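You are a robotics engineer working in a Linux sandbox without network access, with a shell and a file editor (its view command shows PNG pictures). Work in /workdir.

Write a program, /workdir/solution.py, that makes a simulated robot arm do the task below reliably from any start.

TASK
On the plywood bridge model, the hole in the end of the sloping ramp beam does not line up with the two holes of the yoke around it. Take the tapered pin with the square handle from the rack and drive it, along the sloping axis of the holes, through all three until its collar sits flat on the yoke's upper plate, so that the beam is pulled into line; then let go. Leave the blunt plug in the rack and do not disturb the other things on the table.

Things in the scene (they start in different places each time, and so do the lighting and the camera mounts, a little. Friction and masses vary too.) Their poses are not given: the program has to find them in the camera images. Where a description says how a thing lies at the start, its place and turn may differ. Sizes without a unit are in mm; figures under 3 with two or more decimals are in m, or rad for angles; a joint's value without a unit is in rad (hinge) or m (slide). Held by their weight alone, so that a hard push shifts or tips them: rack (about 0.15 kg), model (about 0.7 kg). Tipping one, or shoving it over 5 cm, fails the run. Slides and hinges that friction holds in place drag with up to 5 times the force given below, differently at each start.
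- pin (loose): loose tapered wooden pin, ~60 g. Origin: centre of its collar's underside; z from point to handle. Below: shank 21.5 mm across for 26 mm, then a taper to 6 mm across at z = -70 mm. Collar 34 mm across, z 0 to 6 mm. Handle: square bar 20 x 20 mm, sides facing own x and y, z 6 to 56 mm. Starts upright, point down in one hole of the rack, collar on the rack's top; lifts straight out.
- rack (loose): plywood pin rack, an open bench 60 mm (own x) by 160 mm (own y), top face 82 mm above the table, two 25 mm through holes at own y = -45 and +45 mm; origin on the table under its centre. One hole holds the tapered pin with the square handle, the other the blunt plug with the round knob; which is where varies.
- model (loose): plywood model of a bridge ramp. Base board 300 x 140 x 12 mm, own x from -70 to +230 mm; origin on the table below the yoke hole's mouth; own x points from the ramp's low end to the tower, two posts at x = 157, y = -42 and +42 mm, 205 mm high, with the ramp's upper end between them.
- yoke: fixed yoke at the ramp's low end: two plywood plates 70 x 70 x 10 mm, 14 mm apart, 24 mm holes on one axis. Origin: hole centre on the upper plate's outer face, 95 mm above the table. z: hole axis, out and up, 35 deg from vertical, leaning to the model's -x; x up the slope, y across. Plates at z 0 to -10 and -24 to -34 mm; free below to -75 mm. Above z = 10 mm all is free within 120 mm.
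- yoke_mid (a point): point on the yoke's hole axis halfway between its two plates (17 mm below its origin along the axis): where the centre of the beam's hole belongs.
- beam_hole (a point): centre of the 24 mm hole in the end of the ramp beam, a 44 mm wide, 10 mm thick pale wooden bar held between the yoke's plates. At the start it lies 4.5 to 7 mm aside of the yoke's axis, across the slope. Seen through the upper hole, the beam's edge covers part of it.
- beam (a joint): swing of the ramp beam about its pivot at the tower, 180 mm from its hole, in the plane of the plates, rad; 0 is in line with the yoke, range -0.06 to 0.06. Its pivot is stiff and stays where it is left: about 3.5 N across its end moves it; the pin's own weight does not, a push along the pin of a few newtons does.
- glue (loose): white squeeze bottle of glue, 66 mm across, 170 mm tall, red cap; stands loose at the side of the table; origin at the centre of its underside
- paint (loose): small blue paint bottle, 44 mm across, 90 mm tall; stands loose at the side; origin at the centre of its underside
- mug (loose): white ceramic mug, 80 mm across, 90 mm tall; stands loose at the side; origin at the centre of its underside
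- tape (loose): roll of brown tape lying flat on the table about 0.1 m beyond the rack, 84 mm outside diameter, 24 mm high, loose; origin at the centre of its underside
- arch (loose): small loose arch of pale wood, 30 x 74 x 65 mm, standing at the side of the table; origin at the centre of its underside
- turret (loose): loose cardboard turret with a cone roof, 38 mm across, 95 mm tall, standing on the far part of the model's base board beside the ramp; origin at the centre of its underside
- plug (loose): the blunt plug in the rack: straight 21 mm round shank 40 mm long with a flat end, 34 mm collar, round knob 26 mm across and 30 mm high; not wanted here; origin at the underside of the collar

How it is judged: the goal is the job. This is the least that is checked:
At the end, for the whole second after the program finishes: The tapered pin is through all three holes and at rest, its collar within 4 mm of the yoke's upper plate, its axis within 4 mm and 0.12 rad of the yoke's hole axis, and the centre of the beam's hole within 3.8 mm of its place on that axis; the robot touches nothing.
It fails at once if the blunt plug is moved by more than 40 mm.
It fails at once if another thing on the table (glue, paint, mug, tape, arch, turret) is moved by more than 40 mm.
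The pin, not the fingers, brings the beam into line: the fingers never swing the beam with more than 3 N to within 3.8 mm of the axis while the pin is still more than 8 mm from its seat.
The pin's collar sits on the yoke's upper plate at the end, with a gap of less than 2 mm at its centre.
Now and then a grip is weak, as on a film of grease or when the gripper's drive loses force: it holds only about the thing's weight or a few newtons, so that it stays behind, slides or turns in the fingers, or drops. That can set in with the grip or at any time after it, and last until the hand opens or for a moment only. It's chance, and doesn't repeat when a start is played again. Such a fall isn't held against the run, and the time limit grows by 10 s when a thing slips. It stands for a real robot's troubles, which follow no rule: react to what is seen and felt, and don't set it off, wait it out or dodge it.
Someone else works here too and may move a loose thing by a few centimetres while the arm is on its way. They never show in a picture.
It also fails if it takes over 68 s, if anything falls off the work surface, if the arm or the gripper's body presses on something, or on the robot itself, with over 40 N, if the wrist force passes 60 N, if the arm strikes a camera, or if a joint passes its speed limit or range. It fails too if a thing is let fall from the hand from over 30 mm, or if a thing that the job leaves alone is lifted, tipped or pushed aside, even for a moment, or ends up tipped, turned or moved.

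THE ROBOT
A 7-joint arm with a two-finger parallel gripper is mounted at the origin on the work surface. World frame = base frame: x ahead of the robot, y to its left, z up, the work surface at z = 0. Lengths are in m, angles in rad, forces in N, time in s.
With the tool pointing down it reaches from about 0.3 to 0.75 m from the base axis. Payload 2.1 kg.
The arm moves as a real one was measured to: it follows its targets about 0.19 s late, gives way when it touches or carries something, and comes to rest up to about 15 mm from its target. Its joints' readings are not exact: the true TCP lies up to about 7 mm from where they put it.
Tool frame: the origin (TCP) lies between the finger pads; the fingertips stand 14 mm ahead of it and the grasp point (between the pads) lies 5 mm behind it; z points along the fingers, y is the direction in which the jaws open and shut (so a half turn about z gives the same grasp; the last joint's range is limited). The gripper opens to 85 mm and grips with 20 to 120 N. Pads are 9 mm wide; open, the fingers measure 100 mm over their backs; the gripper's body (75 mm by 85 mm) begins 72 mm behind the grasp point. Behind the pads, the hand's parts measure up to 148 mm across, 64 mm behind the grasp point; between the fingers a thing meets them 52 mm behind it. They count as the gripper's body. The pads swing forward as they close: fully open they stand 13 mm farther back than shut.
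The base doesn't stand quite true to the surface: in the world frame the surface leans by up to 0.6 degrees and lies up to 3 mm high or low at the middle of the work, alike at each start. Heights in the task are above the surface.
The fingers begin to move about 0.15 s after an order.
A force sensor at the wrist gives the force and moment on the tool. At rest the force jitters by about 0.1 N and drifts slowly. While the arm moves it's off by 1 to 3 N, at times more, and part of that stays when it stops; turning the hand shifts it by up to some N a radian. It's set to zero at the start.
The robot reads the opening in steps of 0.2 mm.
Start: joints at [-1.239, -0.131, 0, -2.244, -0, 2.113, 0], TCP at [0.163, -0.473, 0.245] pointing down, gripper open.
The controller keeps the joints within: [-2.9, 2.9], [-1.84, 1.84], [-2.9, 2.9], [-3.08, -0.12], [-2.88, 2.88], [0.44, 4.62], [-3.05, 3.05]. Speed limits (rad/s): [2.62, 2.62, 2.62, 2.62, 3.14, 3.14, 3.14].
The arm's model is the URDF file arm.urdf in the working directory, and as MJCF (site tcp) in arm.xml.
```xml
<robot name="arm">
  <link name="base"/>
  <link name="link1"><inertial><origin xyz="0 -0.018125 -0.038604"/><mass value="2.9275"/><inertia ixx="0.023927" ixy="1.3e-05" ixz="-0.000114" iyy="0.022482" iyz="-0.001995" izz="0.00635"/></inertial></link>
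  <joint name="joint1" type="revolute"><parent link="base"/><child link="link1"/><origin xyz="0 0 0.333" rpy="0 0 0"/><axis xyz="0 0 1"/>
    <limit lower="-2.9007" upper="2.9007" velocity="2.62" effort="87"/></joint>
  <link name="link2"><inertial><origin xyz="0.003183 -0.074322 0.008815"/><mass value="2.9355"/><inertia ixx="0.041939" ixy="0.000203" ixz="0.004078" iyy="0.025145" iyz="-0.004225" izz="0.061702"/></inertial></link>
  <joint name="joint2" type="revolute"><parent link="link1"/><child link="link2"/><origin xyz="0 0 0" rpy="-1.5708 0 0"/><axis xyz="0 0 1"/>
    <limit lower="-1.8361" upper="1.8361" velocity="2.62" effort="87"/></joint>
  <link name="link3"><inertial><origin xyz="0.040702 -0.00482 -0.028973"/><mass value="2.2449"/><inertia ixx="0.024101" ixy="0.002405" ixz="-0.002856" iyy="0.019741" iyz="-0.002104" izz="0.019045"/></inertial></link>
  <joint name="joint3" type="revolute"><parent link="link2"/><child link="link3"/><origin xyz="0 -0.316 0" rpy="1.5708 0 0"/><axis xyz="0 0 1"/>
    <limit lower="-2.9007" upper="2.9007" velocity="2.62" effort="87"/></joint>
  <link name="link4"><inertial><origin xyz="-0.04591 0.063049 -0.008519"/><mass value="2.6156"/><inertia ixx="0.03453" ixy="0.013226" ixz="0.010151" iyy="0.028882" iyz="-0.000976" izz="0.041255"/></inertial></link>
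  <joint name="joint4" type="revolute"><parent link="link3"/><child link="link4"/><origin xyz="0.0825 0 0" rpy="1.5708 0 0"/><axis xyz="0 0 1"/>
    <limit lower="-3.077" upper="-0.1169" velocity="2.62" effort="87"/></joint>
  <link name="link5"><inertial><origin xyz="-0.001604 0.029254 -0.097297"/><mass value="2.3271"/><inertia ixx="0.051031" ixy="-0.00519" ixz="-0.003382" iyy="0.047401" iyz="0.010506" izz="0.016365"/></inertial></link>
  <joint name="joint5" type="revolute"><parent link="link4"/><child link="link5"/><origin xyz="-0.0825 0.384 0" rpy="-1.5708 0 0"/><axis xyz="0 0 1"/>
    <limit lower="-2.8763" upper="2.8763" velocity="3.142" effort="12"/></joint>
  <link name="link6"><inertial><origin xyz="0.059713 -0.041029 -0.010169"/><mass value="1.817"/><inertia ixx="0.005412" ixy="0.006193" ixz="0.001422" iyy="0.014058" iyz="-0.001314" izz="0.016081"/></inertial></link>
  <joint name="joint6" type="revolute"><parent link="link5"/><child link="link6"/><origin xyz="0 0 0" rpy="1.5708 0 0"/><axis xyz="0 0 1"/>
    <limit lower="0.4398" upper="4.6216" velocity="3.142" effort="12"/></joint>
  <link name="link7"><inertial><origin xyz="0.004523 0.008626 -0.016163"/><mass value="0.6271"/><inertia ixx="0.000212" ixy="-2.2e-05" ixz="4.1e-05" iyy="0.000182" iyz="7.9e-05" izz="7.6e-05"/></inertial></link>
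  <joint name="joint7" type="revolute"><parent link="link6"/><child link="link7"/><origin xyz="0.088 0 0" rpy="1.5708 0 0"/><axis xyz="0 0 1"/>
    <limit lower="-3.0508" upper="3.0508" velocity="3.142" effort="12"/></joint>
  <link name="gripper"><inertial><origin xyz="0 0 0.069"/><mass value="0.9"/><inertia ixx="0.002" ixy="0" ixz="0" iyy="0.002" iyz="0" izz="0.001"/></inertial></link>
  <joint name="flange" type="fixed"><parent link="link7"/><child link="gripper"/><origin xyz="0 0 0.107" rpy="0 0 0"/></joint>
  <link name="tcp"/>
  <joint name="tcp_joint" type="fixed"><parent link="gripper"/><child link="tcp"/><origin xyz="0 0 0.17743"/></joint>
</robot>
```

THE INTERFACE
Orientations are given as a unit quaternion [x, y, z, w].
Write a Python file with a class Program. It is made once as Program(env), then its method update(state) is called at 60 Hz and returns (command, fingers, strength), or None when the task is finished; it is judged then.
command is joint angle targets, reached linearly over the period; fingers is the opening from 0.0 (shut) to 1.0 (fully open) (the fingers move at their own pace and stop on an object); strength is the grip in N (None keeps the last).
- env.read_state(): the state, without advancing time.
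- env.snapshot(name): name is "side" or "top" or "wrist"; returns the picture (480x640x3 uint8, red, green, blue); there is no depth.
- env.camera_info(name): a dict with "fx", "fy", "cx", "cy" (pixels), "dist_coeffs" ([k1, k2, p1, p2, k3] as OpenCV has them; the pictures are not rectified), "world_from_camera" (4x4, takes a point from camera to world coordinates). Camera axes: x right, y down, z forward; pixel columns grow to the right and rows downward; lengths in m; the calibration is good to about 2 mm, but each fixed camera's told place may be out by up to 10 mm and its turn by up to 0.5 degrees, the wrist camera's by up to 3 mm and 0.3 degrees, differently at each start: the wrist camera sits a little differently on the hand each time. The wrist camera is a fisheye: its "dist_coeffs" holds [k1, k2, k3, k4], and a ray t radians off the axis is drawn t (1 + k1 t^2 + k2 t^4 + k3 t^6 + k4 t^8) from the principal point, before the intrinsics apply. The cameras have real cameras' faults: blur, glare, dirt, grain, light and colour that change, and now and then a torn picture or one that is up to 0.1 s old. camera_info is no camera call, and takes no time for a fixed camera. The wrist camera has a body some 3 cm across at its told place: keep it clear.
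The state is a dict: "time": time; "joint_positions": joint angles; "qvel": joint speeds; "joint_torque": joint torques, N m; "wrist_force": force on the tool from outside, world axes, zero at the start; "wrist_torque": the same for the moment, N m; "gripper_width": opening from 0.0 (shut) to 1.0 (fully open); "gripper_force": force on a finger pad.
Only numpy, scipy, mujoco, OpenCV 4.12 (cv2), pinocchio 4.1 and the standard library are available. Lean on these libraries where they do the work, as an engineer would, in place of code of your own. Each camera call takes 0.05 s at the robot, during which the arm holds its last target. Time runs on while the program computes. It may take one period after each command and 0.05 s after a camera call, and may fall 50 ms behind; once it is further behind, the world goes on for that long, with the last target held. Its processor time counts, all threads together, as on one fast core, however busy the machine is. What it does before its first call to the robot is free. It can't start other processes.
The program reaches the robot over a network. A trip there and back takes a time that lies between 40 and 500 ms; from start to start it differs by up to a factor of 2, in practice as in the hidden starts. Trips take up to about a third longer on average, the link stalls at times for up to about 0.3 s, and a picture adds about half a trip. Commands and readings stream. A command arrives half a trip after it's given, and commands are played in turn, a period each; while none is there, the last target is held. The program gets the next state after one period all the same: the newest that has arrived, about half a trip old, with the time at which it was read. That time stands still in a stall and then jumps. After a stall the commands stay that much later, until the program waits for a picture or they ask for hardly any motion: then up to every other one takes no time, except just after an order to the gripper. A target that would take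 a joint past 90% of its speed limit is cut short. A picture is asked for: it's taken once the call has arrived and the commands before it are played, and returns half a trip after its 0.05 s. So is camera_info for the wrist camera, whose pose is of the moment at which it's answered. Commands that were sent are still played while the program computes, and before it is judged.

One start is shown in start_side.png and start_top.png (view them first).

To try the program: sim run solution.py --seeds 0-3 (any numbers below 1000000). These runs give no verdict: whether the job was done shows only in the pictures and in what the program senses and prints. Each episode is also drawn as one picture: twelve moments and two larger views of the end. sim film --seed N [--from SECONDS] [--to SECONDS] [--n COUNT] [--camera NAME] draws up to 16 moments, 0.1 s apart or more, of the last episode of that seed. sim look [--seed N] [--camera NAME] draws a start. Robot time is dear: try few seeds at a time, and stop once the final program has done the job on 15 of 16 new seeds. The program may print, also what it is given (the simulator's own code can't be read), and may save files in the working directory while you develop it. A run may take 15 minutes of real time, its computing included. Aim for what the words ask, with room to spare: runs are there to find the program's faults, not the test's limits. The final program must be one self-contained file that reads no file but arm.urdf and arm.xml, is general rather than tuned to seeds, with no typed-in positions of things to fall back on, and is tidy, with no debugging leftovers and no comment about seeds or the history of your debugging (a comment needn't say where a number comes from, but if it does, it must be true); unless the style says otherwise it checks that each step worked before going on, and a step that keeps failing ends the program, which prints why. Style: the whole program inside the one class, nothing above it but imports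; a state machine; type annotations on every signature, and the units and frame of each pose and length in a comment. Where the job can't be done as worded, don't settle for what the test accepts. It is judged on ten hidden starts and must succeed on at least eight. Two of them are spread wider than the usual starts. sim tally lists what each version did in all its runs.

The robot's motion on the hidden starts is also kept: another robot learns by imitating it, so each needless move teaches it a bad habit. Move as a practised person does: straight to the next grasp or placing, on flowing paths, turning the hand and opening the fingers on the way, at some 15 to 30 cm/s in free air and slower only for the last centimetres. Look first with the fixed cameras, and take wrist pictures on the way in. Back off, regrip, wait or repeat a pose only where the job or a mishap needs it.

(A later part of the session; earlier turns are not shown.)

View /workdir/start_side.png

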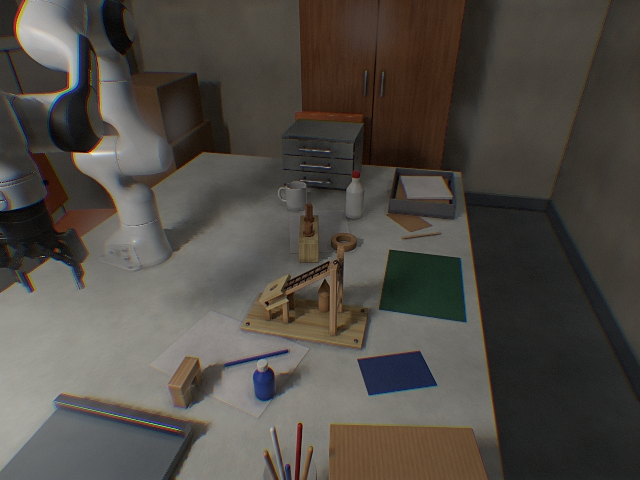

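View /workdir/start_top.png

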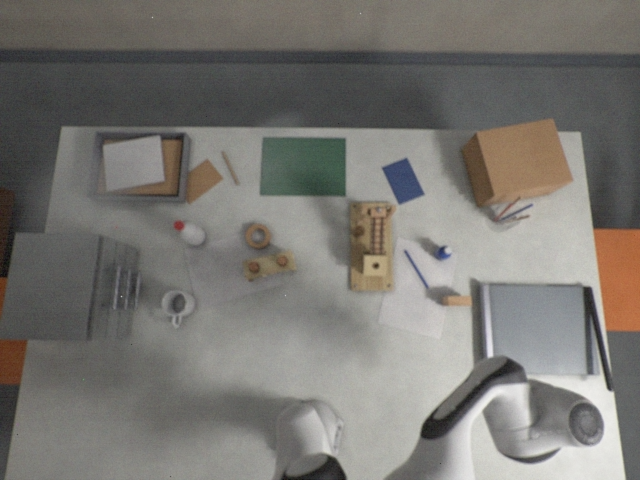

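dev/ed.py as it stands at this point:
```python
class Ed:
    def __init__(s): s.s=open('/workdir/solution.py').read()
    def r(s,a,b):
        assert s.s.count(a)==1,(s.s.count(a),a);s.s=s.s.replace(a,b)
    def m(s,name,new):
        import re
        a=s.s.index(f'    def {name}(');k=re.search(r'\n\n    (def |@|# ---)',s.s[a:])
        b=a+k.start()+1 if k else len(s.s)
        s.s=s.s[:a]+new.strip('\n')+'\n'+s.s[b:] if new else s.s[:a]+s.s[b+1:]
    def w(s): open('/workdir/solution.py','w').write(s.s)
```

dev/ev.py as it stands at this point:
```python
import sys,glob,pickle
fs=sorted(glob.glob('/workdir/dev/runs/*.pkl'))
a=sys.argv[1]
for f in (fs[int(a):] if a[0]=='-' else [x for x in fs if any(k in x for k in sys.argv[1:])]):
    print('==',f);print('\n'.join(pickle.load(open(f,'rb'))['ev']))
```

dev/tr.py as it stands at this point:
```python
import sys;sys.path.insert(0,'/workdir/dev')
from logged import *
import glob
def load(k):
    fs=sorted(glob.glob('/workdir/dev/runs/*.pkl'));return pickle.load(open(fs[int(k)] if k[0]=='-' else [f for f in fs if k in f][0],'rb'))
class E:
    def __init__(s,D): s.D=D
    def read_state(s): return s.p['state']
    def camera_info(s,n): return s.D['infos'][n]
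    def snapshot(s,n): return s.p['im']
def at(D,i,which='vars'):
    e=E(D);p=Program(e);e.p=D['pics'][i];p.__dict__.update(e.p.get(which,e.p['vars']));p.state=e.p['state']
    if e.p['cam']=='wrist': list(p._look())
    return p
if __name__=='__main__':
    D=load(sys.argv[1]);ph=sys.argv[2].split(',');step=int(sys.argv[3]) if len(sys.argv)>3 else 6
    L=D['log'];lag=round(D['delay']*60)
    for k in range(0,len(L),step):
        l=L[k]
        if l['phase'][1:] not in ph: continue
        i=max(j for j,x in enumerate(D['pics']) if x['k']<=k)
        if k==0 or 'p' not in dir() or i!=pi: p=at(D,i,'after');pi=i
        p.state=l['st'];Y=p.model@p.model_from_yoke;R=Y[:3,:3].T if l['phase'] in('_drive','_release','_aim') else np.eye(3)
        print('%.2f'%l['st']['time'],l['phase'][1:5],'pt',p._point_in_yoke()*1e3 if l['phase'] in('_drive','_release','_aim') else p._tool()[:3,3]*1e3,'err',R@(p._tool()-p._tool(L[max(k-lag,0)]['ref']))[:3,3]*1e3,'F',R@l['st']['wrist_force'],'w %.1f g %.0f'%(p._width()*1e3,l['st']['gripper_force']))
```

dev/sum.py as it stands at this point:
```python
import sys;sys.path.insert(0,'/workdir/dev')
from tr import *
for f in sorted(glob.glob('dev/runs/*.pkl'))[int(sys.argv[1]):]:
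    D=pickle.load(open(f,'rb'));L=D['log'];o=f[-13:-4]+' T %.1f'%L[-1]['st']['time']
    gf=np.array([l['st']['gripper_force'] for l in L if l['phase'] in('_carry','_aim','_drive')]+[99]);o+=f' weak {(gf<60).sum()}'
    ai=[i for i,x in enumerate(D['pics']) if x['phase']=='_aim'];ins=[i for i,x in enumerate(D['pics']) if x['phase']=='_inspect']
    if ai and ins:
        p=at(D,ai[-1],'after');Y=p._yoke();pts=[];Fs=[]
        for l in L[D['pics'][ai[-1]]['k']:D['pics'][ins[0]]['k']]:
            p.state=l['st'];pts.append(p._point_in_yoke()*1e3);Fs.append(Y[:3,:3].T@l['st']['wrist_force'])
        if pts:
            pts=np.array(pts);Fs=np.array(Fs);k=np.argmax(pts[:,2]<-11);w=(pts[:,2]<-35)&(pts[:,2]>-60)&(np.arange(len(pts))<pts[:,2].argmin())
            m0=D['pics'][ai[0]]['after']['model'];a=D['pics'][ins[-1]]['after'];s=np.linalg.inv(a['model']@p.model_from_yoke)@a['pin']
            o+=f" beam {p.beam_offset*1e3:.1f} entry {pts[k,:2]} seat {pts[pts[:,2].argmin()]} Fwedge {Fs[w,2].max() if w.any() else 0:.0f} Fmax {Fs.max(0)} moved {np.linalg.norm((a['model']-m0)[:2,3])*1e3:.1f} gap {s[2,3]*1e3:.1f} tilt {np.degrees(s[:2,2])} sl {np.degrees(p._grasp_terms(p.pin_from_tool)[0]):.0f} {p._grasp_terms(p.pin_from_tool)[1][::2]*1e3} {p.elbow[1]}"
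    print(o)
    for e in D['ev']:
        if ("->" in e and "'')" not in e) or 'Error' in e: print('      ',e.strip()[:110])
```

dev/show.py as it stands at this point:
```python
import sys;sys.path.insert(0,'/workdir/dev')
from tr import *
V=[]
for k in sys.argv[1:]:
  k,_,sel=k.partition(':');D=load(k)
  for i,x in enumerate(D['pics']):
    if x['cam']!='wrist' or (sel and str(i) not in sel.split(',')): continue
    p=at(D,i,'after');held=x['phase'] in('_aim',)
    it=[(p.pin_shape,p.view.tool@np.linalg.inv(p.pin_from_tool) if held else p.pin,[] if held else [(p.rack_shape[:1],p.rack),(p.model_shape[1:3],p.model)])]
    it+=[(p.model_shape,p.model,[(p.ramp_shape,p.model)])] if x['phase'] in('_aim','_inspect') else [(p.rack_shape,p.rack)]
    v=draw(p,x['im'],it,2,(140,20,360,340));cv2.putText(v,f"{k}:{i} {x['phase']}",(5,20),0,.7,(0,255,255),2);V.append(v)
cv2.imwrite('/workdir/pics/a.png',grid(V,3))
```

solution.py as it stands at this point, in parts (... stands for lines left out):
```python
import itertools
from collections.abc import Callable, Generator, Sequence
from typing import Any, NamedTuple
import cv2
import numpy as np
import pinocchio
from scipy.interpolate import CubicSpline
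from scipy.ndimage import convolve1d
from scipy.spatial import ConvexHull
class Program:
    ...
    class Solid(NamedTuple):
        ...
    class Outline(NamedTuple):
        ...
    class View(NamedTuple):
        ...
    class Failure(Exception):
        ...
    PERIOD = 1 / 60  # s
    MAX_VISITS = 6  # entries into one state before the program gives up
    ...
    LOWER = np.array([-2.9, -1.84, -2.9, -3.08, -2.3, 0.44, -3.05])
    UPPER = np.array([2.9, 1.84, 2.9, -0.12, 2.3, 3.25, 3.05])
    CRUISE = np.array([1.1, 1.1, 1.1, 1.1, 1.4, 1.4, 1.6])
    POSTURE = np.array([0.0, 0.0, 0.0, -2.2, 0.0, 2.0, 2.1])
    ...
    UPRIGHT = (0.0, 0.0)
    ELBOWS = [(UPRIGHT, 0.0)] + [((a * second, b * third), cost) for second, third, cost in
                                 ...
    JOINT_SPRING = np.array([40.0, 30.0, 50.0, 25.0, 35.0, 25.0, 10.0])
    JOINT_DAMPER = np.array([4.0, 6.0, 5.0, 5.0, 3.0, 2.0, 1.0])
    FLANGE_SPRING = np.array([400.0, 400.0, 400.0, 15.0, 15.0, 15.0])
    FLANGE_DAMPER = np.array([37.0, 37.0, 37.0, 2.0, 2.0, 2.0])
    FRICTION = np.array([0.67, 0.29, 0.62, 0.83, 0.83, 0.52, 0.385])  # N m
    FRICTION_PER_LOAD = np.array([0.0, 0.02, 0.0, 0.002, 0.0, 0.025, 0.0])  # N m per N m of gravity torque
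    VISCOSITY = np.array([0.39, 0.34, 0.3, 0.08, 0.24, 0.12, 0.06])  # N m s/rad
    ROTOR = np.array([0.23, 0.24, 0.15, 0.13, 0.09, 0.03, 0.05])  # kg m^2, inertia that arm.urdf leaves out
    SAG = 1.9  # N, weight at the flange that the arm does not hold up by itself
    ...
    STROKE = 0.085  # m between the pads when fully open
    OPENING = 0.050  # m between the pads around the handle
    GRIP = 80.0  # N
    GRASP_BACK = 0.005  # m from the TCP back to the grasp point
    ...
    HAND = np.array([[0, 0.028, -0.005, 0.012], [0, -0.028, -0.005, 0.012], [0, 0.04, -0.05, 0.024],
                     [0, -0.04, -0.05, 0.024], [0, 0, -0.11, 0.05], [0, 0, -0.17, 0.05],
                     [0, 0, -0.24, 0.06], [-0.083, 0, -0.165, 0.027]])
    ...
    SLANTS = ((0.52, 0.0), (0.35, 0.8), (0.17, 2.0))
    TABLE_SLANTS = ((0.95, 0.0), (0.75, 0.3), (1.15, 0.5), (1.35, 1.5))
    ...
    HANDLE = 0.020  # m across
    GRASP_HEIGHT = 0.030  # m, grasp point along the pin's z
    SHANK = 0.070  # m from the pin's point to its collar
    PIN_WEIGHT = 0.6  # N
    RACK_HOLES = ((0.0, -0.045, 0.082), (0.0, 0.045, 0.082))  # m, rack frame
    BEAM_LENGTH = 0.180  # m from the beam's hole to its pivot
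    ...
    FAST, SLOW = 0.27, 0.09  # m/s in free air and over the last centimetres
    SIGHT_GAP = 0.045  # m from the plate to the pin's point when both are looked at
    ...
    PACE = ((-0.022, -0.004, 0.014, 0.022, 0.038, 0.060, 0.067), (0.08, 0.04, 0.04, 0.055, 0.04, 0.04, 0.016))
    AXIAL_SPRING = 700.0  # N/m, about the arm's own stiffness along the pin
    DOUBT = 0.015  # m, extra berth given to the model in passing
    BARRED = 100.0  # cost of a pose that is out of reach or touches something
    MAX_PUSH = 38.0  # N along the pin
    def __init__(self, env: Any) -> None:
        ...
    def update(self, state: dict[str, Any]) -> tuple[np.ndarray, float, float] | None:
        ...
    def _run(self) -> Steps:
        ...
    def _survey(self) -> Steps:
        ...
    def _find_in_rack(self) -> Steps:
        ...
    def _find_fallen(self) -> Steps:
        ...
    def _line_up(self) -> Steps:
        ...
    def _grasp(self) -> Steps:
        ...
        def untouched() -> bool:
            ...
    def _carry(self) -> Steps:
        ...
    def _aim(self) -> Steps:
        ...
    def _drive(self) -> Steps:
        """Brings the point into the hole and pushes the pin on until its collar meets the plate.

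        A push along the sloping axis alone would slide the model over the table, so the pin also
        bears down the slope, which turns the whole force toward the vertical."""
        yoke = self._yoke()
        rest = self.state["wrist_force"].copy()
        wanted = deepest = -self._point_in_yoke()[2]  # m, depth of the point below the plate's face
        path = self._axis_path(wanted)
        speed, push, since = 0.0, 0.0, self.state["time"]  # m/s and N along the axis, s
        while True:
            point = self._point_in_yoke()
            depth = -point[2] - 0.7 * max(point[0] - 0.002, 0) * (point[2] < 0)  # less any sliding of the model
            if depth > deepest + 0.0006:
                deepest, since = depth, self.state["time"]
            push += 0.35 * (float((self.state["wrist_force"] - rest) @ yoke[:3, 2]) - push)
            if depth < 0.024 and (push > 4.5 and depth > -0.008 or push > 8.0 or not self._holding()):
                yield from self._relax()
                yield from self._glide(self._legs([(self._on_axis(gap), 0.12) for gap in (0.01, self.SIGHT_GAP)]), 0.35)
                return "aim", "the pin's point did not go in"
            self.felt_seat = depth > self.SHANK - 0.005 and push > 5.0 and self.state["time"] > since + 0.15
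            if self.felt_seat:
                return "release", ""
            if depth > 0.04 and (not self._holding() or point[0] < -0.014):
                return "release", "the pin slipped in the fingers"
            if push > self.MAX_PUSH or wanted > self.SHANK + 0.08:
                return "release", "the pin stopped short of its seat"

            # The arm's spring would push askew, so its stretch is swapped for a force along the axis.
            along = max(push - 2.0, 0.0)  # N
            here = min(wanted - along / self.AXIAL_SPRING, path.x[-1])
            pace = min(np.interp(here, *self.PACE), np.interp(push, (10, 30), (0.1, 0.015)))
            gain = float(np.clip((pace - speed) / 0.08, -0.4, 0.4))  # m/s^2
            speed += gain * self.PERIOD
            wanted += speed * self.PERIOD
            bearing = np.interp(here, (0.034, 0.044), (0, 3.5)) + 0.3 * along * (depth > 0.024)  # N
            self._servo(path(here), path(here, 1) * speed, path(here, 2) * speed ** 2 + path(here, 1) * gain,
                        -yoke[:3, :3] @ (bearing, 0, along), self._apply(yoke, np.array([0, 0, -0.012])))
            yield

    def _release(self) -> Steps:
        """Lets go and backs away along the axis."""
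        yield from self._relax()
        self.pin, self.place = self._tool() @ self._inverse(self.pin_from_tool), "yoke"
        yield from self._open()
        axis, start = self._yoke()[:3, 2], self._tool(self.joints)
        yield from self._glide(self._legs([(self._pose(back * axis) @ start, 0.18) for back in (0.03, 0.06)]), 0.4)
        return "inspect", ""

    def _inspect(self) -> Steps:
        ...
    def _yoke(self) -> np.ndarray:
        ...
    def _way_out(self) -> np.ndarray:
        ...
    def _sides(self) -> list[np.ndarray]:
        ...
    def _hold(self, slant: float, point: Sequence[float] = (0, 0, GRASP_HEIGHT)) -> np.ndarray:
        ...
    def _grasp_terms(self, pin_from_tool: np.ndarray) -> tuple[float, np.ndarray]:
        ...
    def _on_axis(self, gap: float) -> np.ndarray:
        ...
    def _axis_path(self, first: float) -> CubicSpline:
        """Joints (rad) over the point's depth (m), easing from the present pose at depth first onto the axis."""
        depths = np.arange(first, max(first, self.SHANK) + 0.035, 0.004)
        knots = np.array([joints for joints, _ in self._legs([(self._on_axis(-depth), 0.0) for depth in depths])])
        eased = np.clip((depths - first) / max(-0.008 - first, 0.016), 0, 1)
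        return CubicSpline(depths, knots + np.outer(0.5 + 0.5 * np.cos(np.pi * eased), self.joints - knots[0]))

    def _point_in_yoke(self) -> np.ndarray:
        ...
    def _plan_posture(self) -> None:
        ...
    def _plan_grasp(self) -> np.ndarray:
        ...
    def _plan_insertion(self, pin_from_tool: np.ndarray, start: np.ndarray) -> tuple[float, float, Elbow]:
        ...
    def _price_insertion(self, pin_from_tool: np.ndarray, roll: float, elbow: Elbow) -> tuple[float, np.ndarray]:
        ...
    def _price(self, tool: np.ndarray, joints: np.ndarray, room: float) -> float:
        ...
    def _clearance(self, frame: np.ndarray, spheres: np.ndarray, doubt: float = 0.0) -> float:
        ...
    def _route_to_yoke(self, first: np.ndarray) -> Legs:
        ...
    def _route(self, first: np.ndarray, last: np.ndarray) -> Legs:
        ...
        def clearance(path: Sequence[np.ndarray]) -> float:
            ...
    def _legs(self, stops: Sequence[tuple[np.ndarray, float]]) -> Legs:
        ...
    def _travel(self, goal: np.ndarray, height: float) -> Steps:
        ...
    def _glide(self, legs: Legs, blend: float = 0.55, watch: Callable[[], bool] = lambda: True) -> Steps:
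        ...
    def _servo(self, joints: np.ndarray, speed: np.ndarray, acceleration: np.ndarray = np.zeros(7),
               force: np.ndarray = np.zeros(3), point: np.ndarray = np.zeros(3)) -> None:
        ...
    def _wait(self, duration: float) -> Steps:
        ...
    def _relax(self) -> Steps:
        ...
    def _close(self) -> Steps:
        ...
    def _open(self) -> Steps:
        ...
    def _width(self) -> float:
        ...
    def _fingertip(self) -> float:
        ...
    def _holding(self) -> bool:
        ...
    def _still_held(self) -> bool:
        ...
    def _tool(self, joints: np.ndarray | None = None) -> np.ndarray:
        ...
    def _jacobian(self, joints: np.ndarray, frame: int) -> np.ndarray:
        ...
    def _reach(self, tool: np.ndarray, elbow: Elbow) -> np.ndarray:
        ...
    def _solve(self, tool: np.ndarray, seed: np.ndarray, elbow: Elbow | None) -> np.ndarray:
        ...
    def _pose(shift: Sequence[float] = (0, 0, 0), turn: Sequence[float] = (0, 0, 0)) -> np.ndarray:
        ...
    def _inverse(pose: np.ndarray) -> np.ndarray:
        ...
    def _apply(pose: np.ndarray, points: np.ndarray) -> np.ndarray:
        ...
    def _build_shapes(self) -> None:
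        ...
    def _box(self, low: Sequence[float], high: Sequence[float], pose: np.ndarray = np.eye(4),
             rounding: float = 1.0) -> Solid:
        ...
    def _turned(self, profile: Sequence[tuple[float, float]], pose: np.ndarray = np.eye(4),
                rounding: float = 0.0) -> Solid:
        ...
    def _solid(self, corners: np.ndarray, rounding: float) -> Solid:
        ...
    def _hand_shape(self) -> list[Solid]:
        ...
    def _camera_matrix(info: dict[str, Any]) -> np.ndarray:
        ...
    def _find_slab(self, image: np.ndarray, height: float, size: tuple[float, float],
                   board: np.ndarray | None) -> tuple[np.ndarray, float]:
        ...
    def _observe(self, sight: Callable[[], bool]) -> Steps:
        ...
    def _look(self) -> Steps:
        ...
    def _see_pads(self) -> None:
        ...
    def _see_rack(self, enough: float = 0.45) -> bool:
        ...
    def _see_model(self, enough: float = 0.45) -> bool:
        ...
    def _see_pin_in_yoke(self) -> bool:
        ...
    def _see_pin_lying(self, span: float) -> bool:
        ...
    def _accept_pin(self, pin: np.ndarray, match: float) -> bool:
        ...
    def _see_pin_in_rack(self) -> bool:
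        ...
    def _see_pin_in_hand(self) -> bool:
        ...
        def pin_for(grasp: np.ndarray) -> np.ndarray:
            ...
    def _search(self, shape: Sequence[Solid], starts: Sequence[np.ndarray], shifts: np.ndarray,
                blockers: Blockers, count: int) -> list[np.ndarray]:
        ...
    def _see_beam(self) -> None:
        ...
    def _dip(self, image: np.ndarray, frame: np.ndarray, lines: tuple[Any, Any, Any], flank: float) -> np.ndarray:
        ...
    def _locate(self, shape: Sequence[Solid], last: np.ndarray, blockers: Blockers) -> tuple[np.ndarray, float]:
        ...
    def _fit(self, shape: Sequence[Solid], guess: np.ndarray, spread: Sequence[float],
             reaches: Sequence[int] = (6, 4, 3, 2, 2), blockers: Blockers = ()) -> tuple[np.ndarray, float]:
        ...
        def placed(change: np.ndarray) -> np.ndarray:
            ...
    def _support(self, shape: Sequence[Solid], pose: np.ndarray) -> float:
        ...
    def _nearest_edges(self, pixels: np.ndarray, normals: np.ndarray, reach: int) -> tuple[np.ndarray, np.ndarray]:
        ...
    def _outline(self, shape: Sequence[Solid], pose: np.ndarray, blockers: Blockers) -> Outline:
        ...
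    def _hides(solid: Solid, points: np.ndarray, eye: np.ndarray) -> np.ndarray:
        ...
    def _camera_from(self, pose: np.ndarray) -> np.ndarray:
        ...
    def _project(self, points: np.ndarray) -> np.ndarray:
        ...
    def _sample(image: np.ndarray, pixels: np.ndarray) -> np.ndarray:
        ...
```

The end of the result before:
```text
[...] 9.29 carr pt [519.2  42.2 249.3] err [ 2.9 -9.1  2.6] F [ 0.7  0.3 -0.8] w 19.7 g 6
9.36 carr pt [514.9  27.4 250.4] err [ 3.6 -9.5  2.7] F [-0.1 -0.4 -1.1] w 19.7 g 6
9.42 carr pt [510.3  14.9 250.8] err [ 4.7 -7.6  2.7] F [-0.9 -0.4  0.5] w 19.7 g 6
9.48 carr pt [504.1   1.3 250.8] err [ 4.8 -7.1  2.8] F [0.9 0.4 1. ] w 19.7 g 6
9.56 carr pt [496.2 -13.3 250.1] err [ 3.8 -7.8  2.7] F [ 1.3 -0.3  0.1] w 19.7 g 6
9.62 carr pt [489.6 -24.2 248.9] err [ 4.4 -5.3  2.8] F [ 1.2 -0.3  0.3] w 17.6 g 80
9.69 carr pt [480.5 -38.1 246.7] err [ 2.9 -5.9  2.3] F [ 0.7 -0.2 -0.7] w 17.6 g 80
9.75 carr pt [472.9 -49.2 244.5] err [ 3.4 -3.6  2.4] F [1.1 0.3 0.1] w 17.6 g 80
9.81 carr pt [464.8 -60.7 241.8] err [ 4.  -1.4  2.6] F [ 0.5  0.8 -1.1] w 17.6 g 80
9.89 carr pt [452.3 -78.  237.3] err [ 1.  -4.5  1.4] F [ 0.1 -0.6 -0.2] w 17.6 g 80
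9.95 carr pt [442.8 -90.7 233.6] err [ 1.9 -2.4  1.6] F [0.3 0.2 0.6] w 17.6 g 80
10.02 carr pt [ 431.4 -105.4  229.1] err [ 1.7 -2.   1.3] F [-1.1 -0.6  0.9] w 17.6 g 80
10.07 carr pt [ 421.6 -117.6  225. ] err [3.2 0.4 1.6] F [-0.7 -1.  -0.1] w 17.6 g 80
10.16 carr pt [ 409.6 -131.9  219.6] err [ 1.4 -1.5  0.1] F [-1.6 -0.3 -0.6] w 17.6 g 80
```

```bash
cd /workdir; python - <<'E'
import sys;sys.path.insert(0,'dev')
from ed import Ed
e=Ed()
a=e.s.index("            if push > self.MAX_PUSH or wanted");b=e.s.index("    def _release(")
e.s=e.s[:a]+'''            if push > self.MAX_PUSH or wanted > path.x[-1]:
                return "release", "the pin stopped short of its seat"

            pace = np.interp(min(wanted, depth + 0.025), *self.PACE)  # brisker while the pin is held back
            gain = float(np.clip((pace - speed) / 0.08, -0.4, 0.4))  # m/s^2
            speed += gain * self.PERIOD
            wanted += speed * self.PERIOD
            steady += 0.08 * (push - steady)
            bearing = np.interp(wanted, *self.BEARING) + 0.25 * max(steady - 5.0, 0.0)
            self._servo(path(wanted), path(wanted, 1) * speed, path(wanted, 2) * speed ** 2 + path(wanted, 1) * gain,
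                        -bearing * yoke[:3, 0], self._apply(yoke, np.array([0, 0, -0.012])))
            yield

'''+e.s[b:]
e.r('''        speed, push, since = 0.0, 0.0, self.state["time"]  # m/s and N along the axis, s
''','''        speed, since = 0.0, self.state["time"]  # m/s along the axis; s, when the pin last advanced
        push, steady = 0.0, 0.0  # N along the axis, lightly and heavily smoothed
''')
a=e.s.index("    PACE =");b=e.s.index("    DOUBT")
e.s=e.s[:a]+'''    PACE = ((-0.022, -0.004, 0.014, 0.022, 0.038, 0.062, 0.069, 0.075),
            (0.08, 0.04, 0.04, 0.055, 0.04, 0.04, 0.018, 0.008))
    # Force down the slope (N) over the same depth (m).
    BEARING = ((0.034, 0.044, 0.058, 0.068), (0.0, 3.5, 3.5, 5.5))
'''+e.s[b:]
e.r("max(first, self.SHANK) + 0.035, 0.004)","max(first, self.SHANK) + 0.04, 0.004)")
e.w()
E
cat > dev/fault.py <<'E'
import sys;sys.path.insert(0,'/workdir/dev')
import numpy as np, logged
class Program(logged.Program):
    def __init__(s,env):
        super().__init__(env);s.mode,*a=open('/workdir/dev/mode').read().split();s.k=0;s.left=None
        s.at=int(np.random.default_rng().uniform(float(a[0]),float(a[1]))*60) if a else 0
    def update(s,st):
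        if s.mode=='short' and s.phase=='_drive' and s.left is None and -s._point_in_yoke()[2]>0.030: s.MAX_PUSH=-9;s.left=0
        if s.mode=='short' and s.phase=='_release': s.MAX_PUSH=38
        r=super().update(st)
        if r is None: return r
        if s.mode=='drop' and s.phase=='_carry' and s.left is None:
            s.k+=1
            if s.k>s.at: s.left=35;print('drop at',s.at/60,s._tool()[:3,3])
        if s.mode=='drop' and s.left: s.left-=1;r=(r[0],.026/.085,r[2])
        return r
E
echo "drop 0.1 0.2" > dev/mode; sim run dev/fault.py --seeds 15 | grep -v -E "drawn|printed"; echo short > dev/mode;  sim run dev/fault.py --seeds 12 | grep -v -E "drawn|printed"; echo "drop 1.0 1.8" > dev/mode; sim run dev/fault.py --seeds 16-18 | grep -v -E "printed"; python dev/sum.py -5
```

```text
seed 15: ran (21.97 s, 1.29 s of it while the program computed)
  peaks (forces smoothed over 0.04 s; joint_speed as a share of its limit): {'wrist_N': 7.79, 'joint_speed': 0.38}
    drop at 0.15 [ 0.6 -0.1  0.1]
    7.7 s: the pin slipped out of the fingers
    The pin is seated.
    log 021222.98 delay 0.32
1 run
seed 12: ran (22.74 s, 1.38 s of it while the program computed)
  peaks (forces smoothed over 0.04 s; joint_speed as a share of its limit): {'wrist_N': 36.7, 'joint_speed': 0.45}
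    12.4 s: the pin stopped short of its seat
    14.2 s: the pin needs another push, its collar seems 23 mm off the plate
    The pin is seated.
    log 021256.16 delay 0.29
1 run
seed 16: ran (13.54 s, 2.29 s of it while the program computed)
  peaks (forces smoothed over 0.04 s; joint_speed as a share of its limit): {'wrist_N': 3.26, 'joint_speed': 0.42}
    drop at 1.2666666666666666 [0.6 0.  0.2]
    9.3 s: the pin slipped out of the fingers
    Giving up: no grasp of the pin is within reach and clear of the other things
    log 021279.63 delay 0.26
seed 17: ran (12.9 s, 2.27 s of it while the program computed)
  peaks (forces smoothed over 0.04 s; joint_speed as a share of its limit): {'wrist_N': 3.26, 'joint_speed': 0.5}
    drop at 1.7833333333333334 [ 0.5 -0.1  0.2]
    8.4 s: the pin slipped out of the fingers
    Giving up: no grasp of the pin is within reach and clear of the other things
    log 021280.17 delay 0.21
seed 18: ran (16.67 s, 3.86 s of it while the program computed)
  peaks (forces smoothed over 0.04 s; joint_speed as a share of its limit): {'wrist_N': 3.0, 'joint_speed': 0.5}
    drop at 1.3666666666666667 [0.6 0.1 0.2]
    9.4 s: the pin slipped out of the fingers
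    10.6 s: the fallen pin is not in sight
    Giving up: no grasp of the pin is within reach and clear of the other things
    log 021285.26 delay 0.23
seed 16 drawn, picture: /workdir/pics/film_43_16.png
seed 17 drawn, picture: /workdir/pics/film_43_17.png
seed 18 drawn, picture: /workdir/pics/film_43_18.png
3 run
021222.98 T 20.0 weak 15 beam -5.5 entry [-0.6 -2.8] seat [ -4.3  -2.9 -70.1] Fwedge 4 Fmax [ 6.   0.8 11.1] moved 0.7 gap 0.7 tilt [-0.4  0.2] sl 30 [-4.  31.9] 0.0
       -> ('find_in_rack', 'the pin slipped out of the fingers') err [  1.8  -0.2 -39.1] w 26.0
021256.16 T 20.9 weak 55 beam -5.0 entry [-0.1 -3. ] seat [ -3.8  -0.4 -43.8] Fwedge 2 Fmax [2.1 2.1 1.9] moved 6.7 gap -0.2 tilt [-0.3 -0.5] sl 30 [-3.8 33.8] 0.65
       -> ('release', 'the pin stopped short of its seat') err [-7.2  0.1  9.8] w 17.4
       -> ('line_up', 'the pin needs another push, its collar seems 23 mm off the plate') err [ 2.9 -1.7 -2.1] w 50.1
021279.63 T 10.2 weak 15
       -> ('find_fallen', 'the pin slipped out of the fingers') err [24.7 25.4  4.4] w 26.0
021280.17 T 9.6 weak 15
       -> ('find_fallen', 'the pin slipped out of the fingers') err [ 13.7 -24.4   2.8] w 26.0
021285.26 T 13.5 weak 15
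       -> ('find_fallen', 'the pin slipped out of the fingers') err [27.8 27.9  7.3] w 26.0
       -> ('find_fallen', 'the fallen pin is not in sight') err [-1.  -2.1  0.1] w 50.1
```

```bash
cd /workdir; python dev/ev.py 021256 | tail -24 | cut -c1-130; python dev/tr.py 021256 grasp,drive 6 | tail -32 | cut -c1-110;  python dev/ev.py -3 | grep -A12 -E "_find_fallen$" | cut -c1-130; cat > dev/show2.py <<'E'
import sys;sys.path.insert(0,'/workdir/dev')
from tr import *
V=[]
for k in sys.argv[1:]:
  D=load(k)
  for i,x in enumerate(D['pics']):
    if x['cam']!='wrist' or x['vars']['place']!='table' or x['phase']=='_inspect': continue
    p=at(D,i,'after');v=draw(p,x['im'],[(p.pin_shape,p.pin)],1);cv2.putText(v,f"{k}:{i} {x['phase']}",(5,20),0,.7,(0,255,255),2);V.append(v)
cv2.imwrite('/workdir/pics/a.png',grid(V,3))
E
python dev/show2.py -3 -2 -1
```

View /workdir/pics/a.png

```text
    _see_beam None [] -5.0 point [-0.4 -0.5 34.3]
    -> ('drive', '') err [ 2.2  0.6 -1.3] w 17.4
10.59 _drive
    -> ('release', 'the pin stopped short of its seat') err [-7.2  0.1  9.8] w 17.4
12.43 _release
    -> ('inspect', '') err [ 11.1  -4.8 -15.6] w 50.1
13.82 _inspect
    _see_model True [0.78, 0.79] [ 471.4 -160.8    8. ][ -0.8  -0.2 -10.2]
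    _see_pin_in_yoke True [0.25, 0.71, 0.67, 0.65, 0.5] [-6.4  1.8 23.5][  13.6  -11.5 -154.5]
    -> ('line_up', 'the pin needs another push, its collar seems 23 mm off the plate') err [ 2.9 -1.7 -2.1] w 50.1
14.22 _line_up
    _see_model True [0.84, 0.63] [ 464.4 -166.1    3.9][ -1.2  -0.2 -10.4]
    _see_pin_in_yoke True [0.19, 0.75, 0.78, 0.47, 0.38] [-5.5 -0.3 28.8][-12.1  -2.5 112.4]
    -> ('grasp', '') err [ 0.3 -0.6 -1.5] w 50.1
16.19 _grasp
    -> ('drive', '') err [-2.1  0.5  1.3] w 16.7
17.88 _drive
    -> ('release', '') err [-2.5 -4.   9. ] w 16.7
19.18 _release
    -> ('inspect', '') err [ 3.7 -3.5 -7.6] w 50.1
20.85 _inspect
    _see_model True [0.76, 0.77] [ 469.7 -167.8    4. ][ -1.2  -0.1 -10.7]
    _see_pin_in_yoke True [0.77] [-0.6 -0.5 -0.2][  0.   -0.6 110.8]
    -> ('done', '') err [ 1.9 -2.  -1. ] w 50.1
12.10 driv pt [ -0.1  -3.  -15.4] err [-0.1 -0.4  0. ] F [-0.1 -0.2 -0. ] w 17.4 g 81
12.19 driv pt [ -0.1  -3.  -19.4] err [-0.1 -0.4  0.3] F [-0.7  0.1 -0.1] w 17.4 g 81
12.29 driv pt [ -0.1  -2.6 -24.4] err [-0.1 -0.3  0.3] F [ 0.   0.5 -0.2] w 17.4 g 81
12.40 driv pt [ -0.2  -2.1 -29.9] err [-0.1 -0.3 -0.1] F [-0.6  0.2 -0.3] w 17.4 g 81
15.91 gras pt [ 393.  -131.2  173.7] err [ 0.3 -1.1 -1.3] F [-0.9  0.2 -0.1] w 50.1 g 0
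16.48 gras pt [ 393.9 -132.1  174.3] err [ 0.3 -0.7 -1.4] F [-0.1  0.3  0.4] w 50.1 g 0
16.57 gras pt [ 393.9 -132.1  174.3] err [ 0.3 -0.6 -1.5] F [-0.2  0.5  0.3] w 50.1 g 0
16.68 gras pt [ 393.9 -132.1  174.3] err [ 0.3 -0.6 -1.5] F [-0.1  0.4  0.4] w 50.1 g 0
16.77 gras pt [ 394.2 -133.7  172.9] err [ 0.2 -1.7 -2.2] F [-1.1  0.8  1.2] w 50.1 g 0
16.88 gras pt [ 397.9 -138.8  167. ] err [ 1.2 -2.7 -3.1] F [-1.   0.6  1.5] w 50.1 g 0
16.98 gras pt [ 404.1 -144.7  158.9] err [ 1.3 -1.8 -1.9] F [-0.9 -0.7  0.3] w 50.1 g 0
17.07 gras pt [ 410.2 -148.5  152.1] err [ 0.3 -0.5 -0.1] F [-0.4 -0.8  0.4] w 50.1 g 0
17.18 gras pt [ 416.3 -150.1  145.8] err [0.2 0.6 0.5] F [0.2 0.9 0.1] w 50.1 g 0
17.28 gras pt [ 421.5 -151.3  140.8] err [-0.4  0.7  1.2] F [ 0.5  0.  -0.4] w 50.1 g 0
17.38 gras pt [ 423.9 -151.8  138.5] err [-1.5  0.7  1.7] F [0.1 0.3 0.1] w 50.1 g 0
17.48 gras pt [ 423.7 -152.1  137.8] err [-2.1  0.5  1.4] F [-0.4  0.   0.1] w 50.1 g 0
17.57 gras pt [ 423.7 -152.1  137.7] err [-2.2  0.5  1.3] F [-0.   0.4  0.3] w 50.1 g 0
17.68 gras pt [ 423.7 -152.1  137.7] err [-2.2  0.5  1.3] F [-0.   0.1  0.3] w 36.6 g 0
17.77 gras pt [ 423.7 -152.1  137.7] err [-2.2  0.5  1.3] F [-0.1  0.2  0.5] w 23.0 g 0
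17.88 driv pt [  4.7  -5.3 -37.7] err [-1.   0.   2.3] F [ 0.7 -0.3 -0.3] w 16.7 g 78
17.98 driv pt [  4.7  -5.3 -37.7] err [-1.   0.   2.3] F [ 0.7 -0.1 -0.1] w 16.7 g 78
18.07 driv pt [  4.7  -5.3 -37.7] err [-1.   0.   2.3] F [ 0.7 -0.2 -0.3] w 16.7 g 78
18.18 driv pt [  4.4  -5.4 -38.2] err [-1.1  0.   2.2] F [2.5 0.8 3.9] w 16.7 g 79
18.28 driv pt [  4.4  -5.4 -41.8] err [ 0.  -0.5  1.6] F [1.8 0.5 4.8] w 16.7 g 79
18.37 driv pt [  3.4  -5.  -44.8] err [-0.7 -2.   2.2] F [ 2.5 -0.1  3.9] w 16.7 g 79
18.48 driv pt [  1.1  -4.4 -47.7] err [-0.5 -3.2  2.2] F [ 4.4 -0.5  3.3] w 16.7 g 79
18.58 driv pt [  0.2  -4.4 -51.1] err [-0.2 -3.1  1.4] F [ 4.4 -1.   3.5] w 16.7 g 79
18.68 driv pt [  0.   -4.4 -54.9] err [-0.1 -3.1  1.4] F [ 3.9 -1.1  2.7] w 16.7 g 79
18.77 driv pt [  0.   -4.5 -58.6] err [ 0.3 -3.4  1.8] F [ 4.6 -0.4  3.5] w 16.7 g 79
18.88 driv pt [  0.2  -4.7 -62.2] err [ 0.6 -3.9  1.8] F [ 5.9 -0.1 25.6] w 16.7 g 81
18.98 driv pt [  1.2  -4.2 -63.1] err [ 1.5 -4.3  3.7] F [ 6.1  0.3 25.5] w 16.7 g 81
19.08 driv pt [  2.4  -3.8 -64. ] err [ 2.6 -4.5  4.8] F [ 6.2 -0.1 27.3] w 16.7 g 81
9.28 _find_fallen
    _see_model True [0.81, 0.81] [ 506.3 -231.2    7.1][-1.6 -0.7 -4.8]
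    _see_rack True [0.69, 0.7] [618.4  91.3   1.1][-1.1 -0.3 -3.1]
    _see_pin_lying True [0.55, 0.91, 0.87, 0.64, 0.53] [454.  -80.   16.3][ 26.8 -94.1  27.4]
    -> ('line_up', '') err [-1.  -0.7 -0.5] w 50.1
10.51 _line_up
== /workdir/dev/runs/021280.17.pkl
0.00 _survey
    -> ('find_in_rack', '') err [0. 0. 0.] w 85.1
0.00 _find_in_rack
    _see_pads None [] [ 0.  -0.5 -0. ]
    _see_rack True [0.77, 0.28] [ 433.2 -179.7    3.2][-0.5 -0.1 10.4]
    _see_model True [0.78, 0.28] [486.9  92.7  -4.3][-1.1 -0.3 -4.2]
--
8.44 _find_fallen
    _see_model True [0.78, 0.76] [493.3  97.6   5. ][-1.  -0.7 -4. ]
    _see_rack True [0.66, 0.32] [ 440.3 -175.9    8.1][-1.8 -0.2 10.9]
    _see_pin_lying True [0.62, 0.41, 0.4, 0.44, 0.47] [391.1 153.7  11.2][-88.5 -28.1   1.4]
    -> ('line_up', '') err [-0.1  1.   0.2] w 50.1
9.89 _line_up
== /workdir/dev/runs/021285.26.pkl
0.00 _survey
    -> ('find_in_rack', '') err [0. 0. 0.] w 85.1
0.00 _find_in_rack
    _see_pads None [] [0.  0.3 0. ][0.
    _see_rack True [0.84, 0.19] [564.1 100.4   5.3][-1.2 -0.1 -6.8]
    _see_model True [0.66, 0.41] [ 424.1 -155.   -12.6][ -0.3   1.  -15.8]
--
9.42 _find_fallen
    _see_model False [0.28, 0.43] [ 424.1 -155.   -12.6][ -0.3   1.  -15.8]
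    _see_rack True [0.7, 0.7] [561.5  96.6   6.8][-1.2 -0.9 -6.9]
    _see_pin_lying False [0.44, 0.32, 0.2, 0.6, 0.59] [510.4  36.2 217.1][  18.     0.2 -103.8]
    _see_pin_in_rack False [0.29] [510.4  36.2 217.1][  18.     0.2 -103.8]
    -> ('find_fallen', 'the fallen pin is not in sight') err [-1.  -2.1  0.1] w 50.1
10.62 _find_fallen
    _see_model True [0.66, 0.39] [ 437.3 -135.6    5.7][ -0.9  -0.7 -13.9]
    _see_rack True [0.7, 0.7] [564.8  95.5   5.7][-1.3 -1.5 -6.9]
    _see_pin_lying True [0.52, 0.53, 0.49, 0.49, 0.34] [487.2 -44.3  18.3][ 50.1 -62.9  66.4]
    -> ('line_up', '') err [-0.6 -0.6  0.2] w 50.1
13.75 _line_up
```

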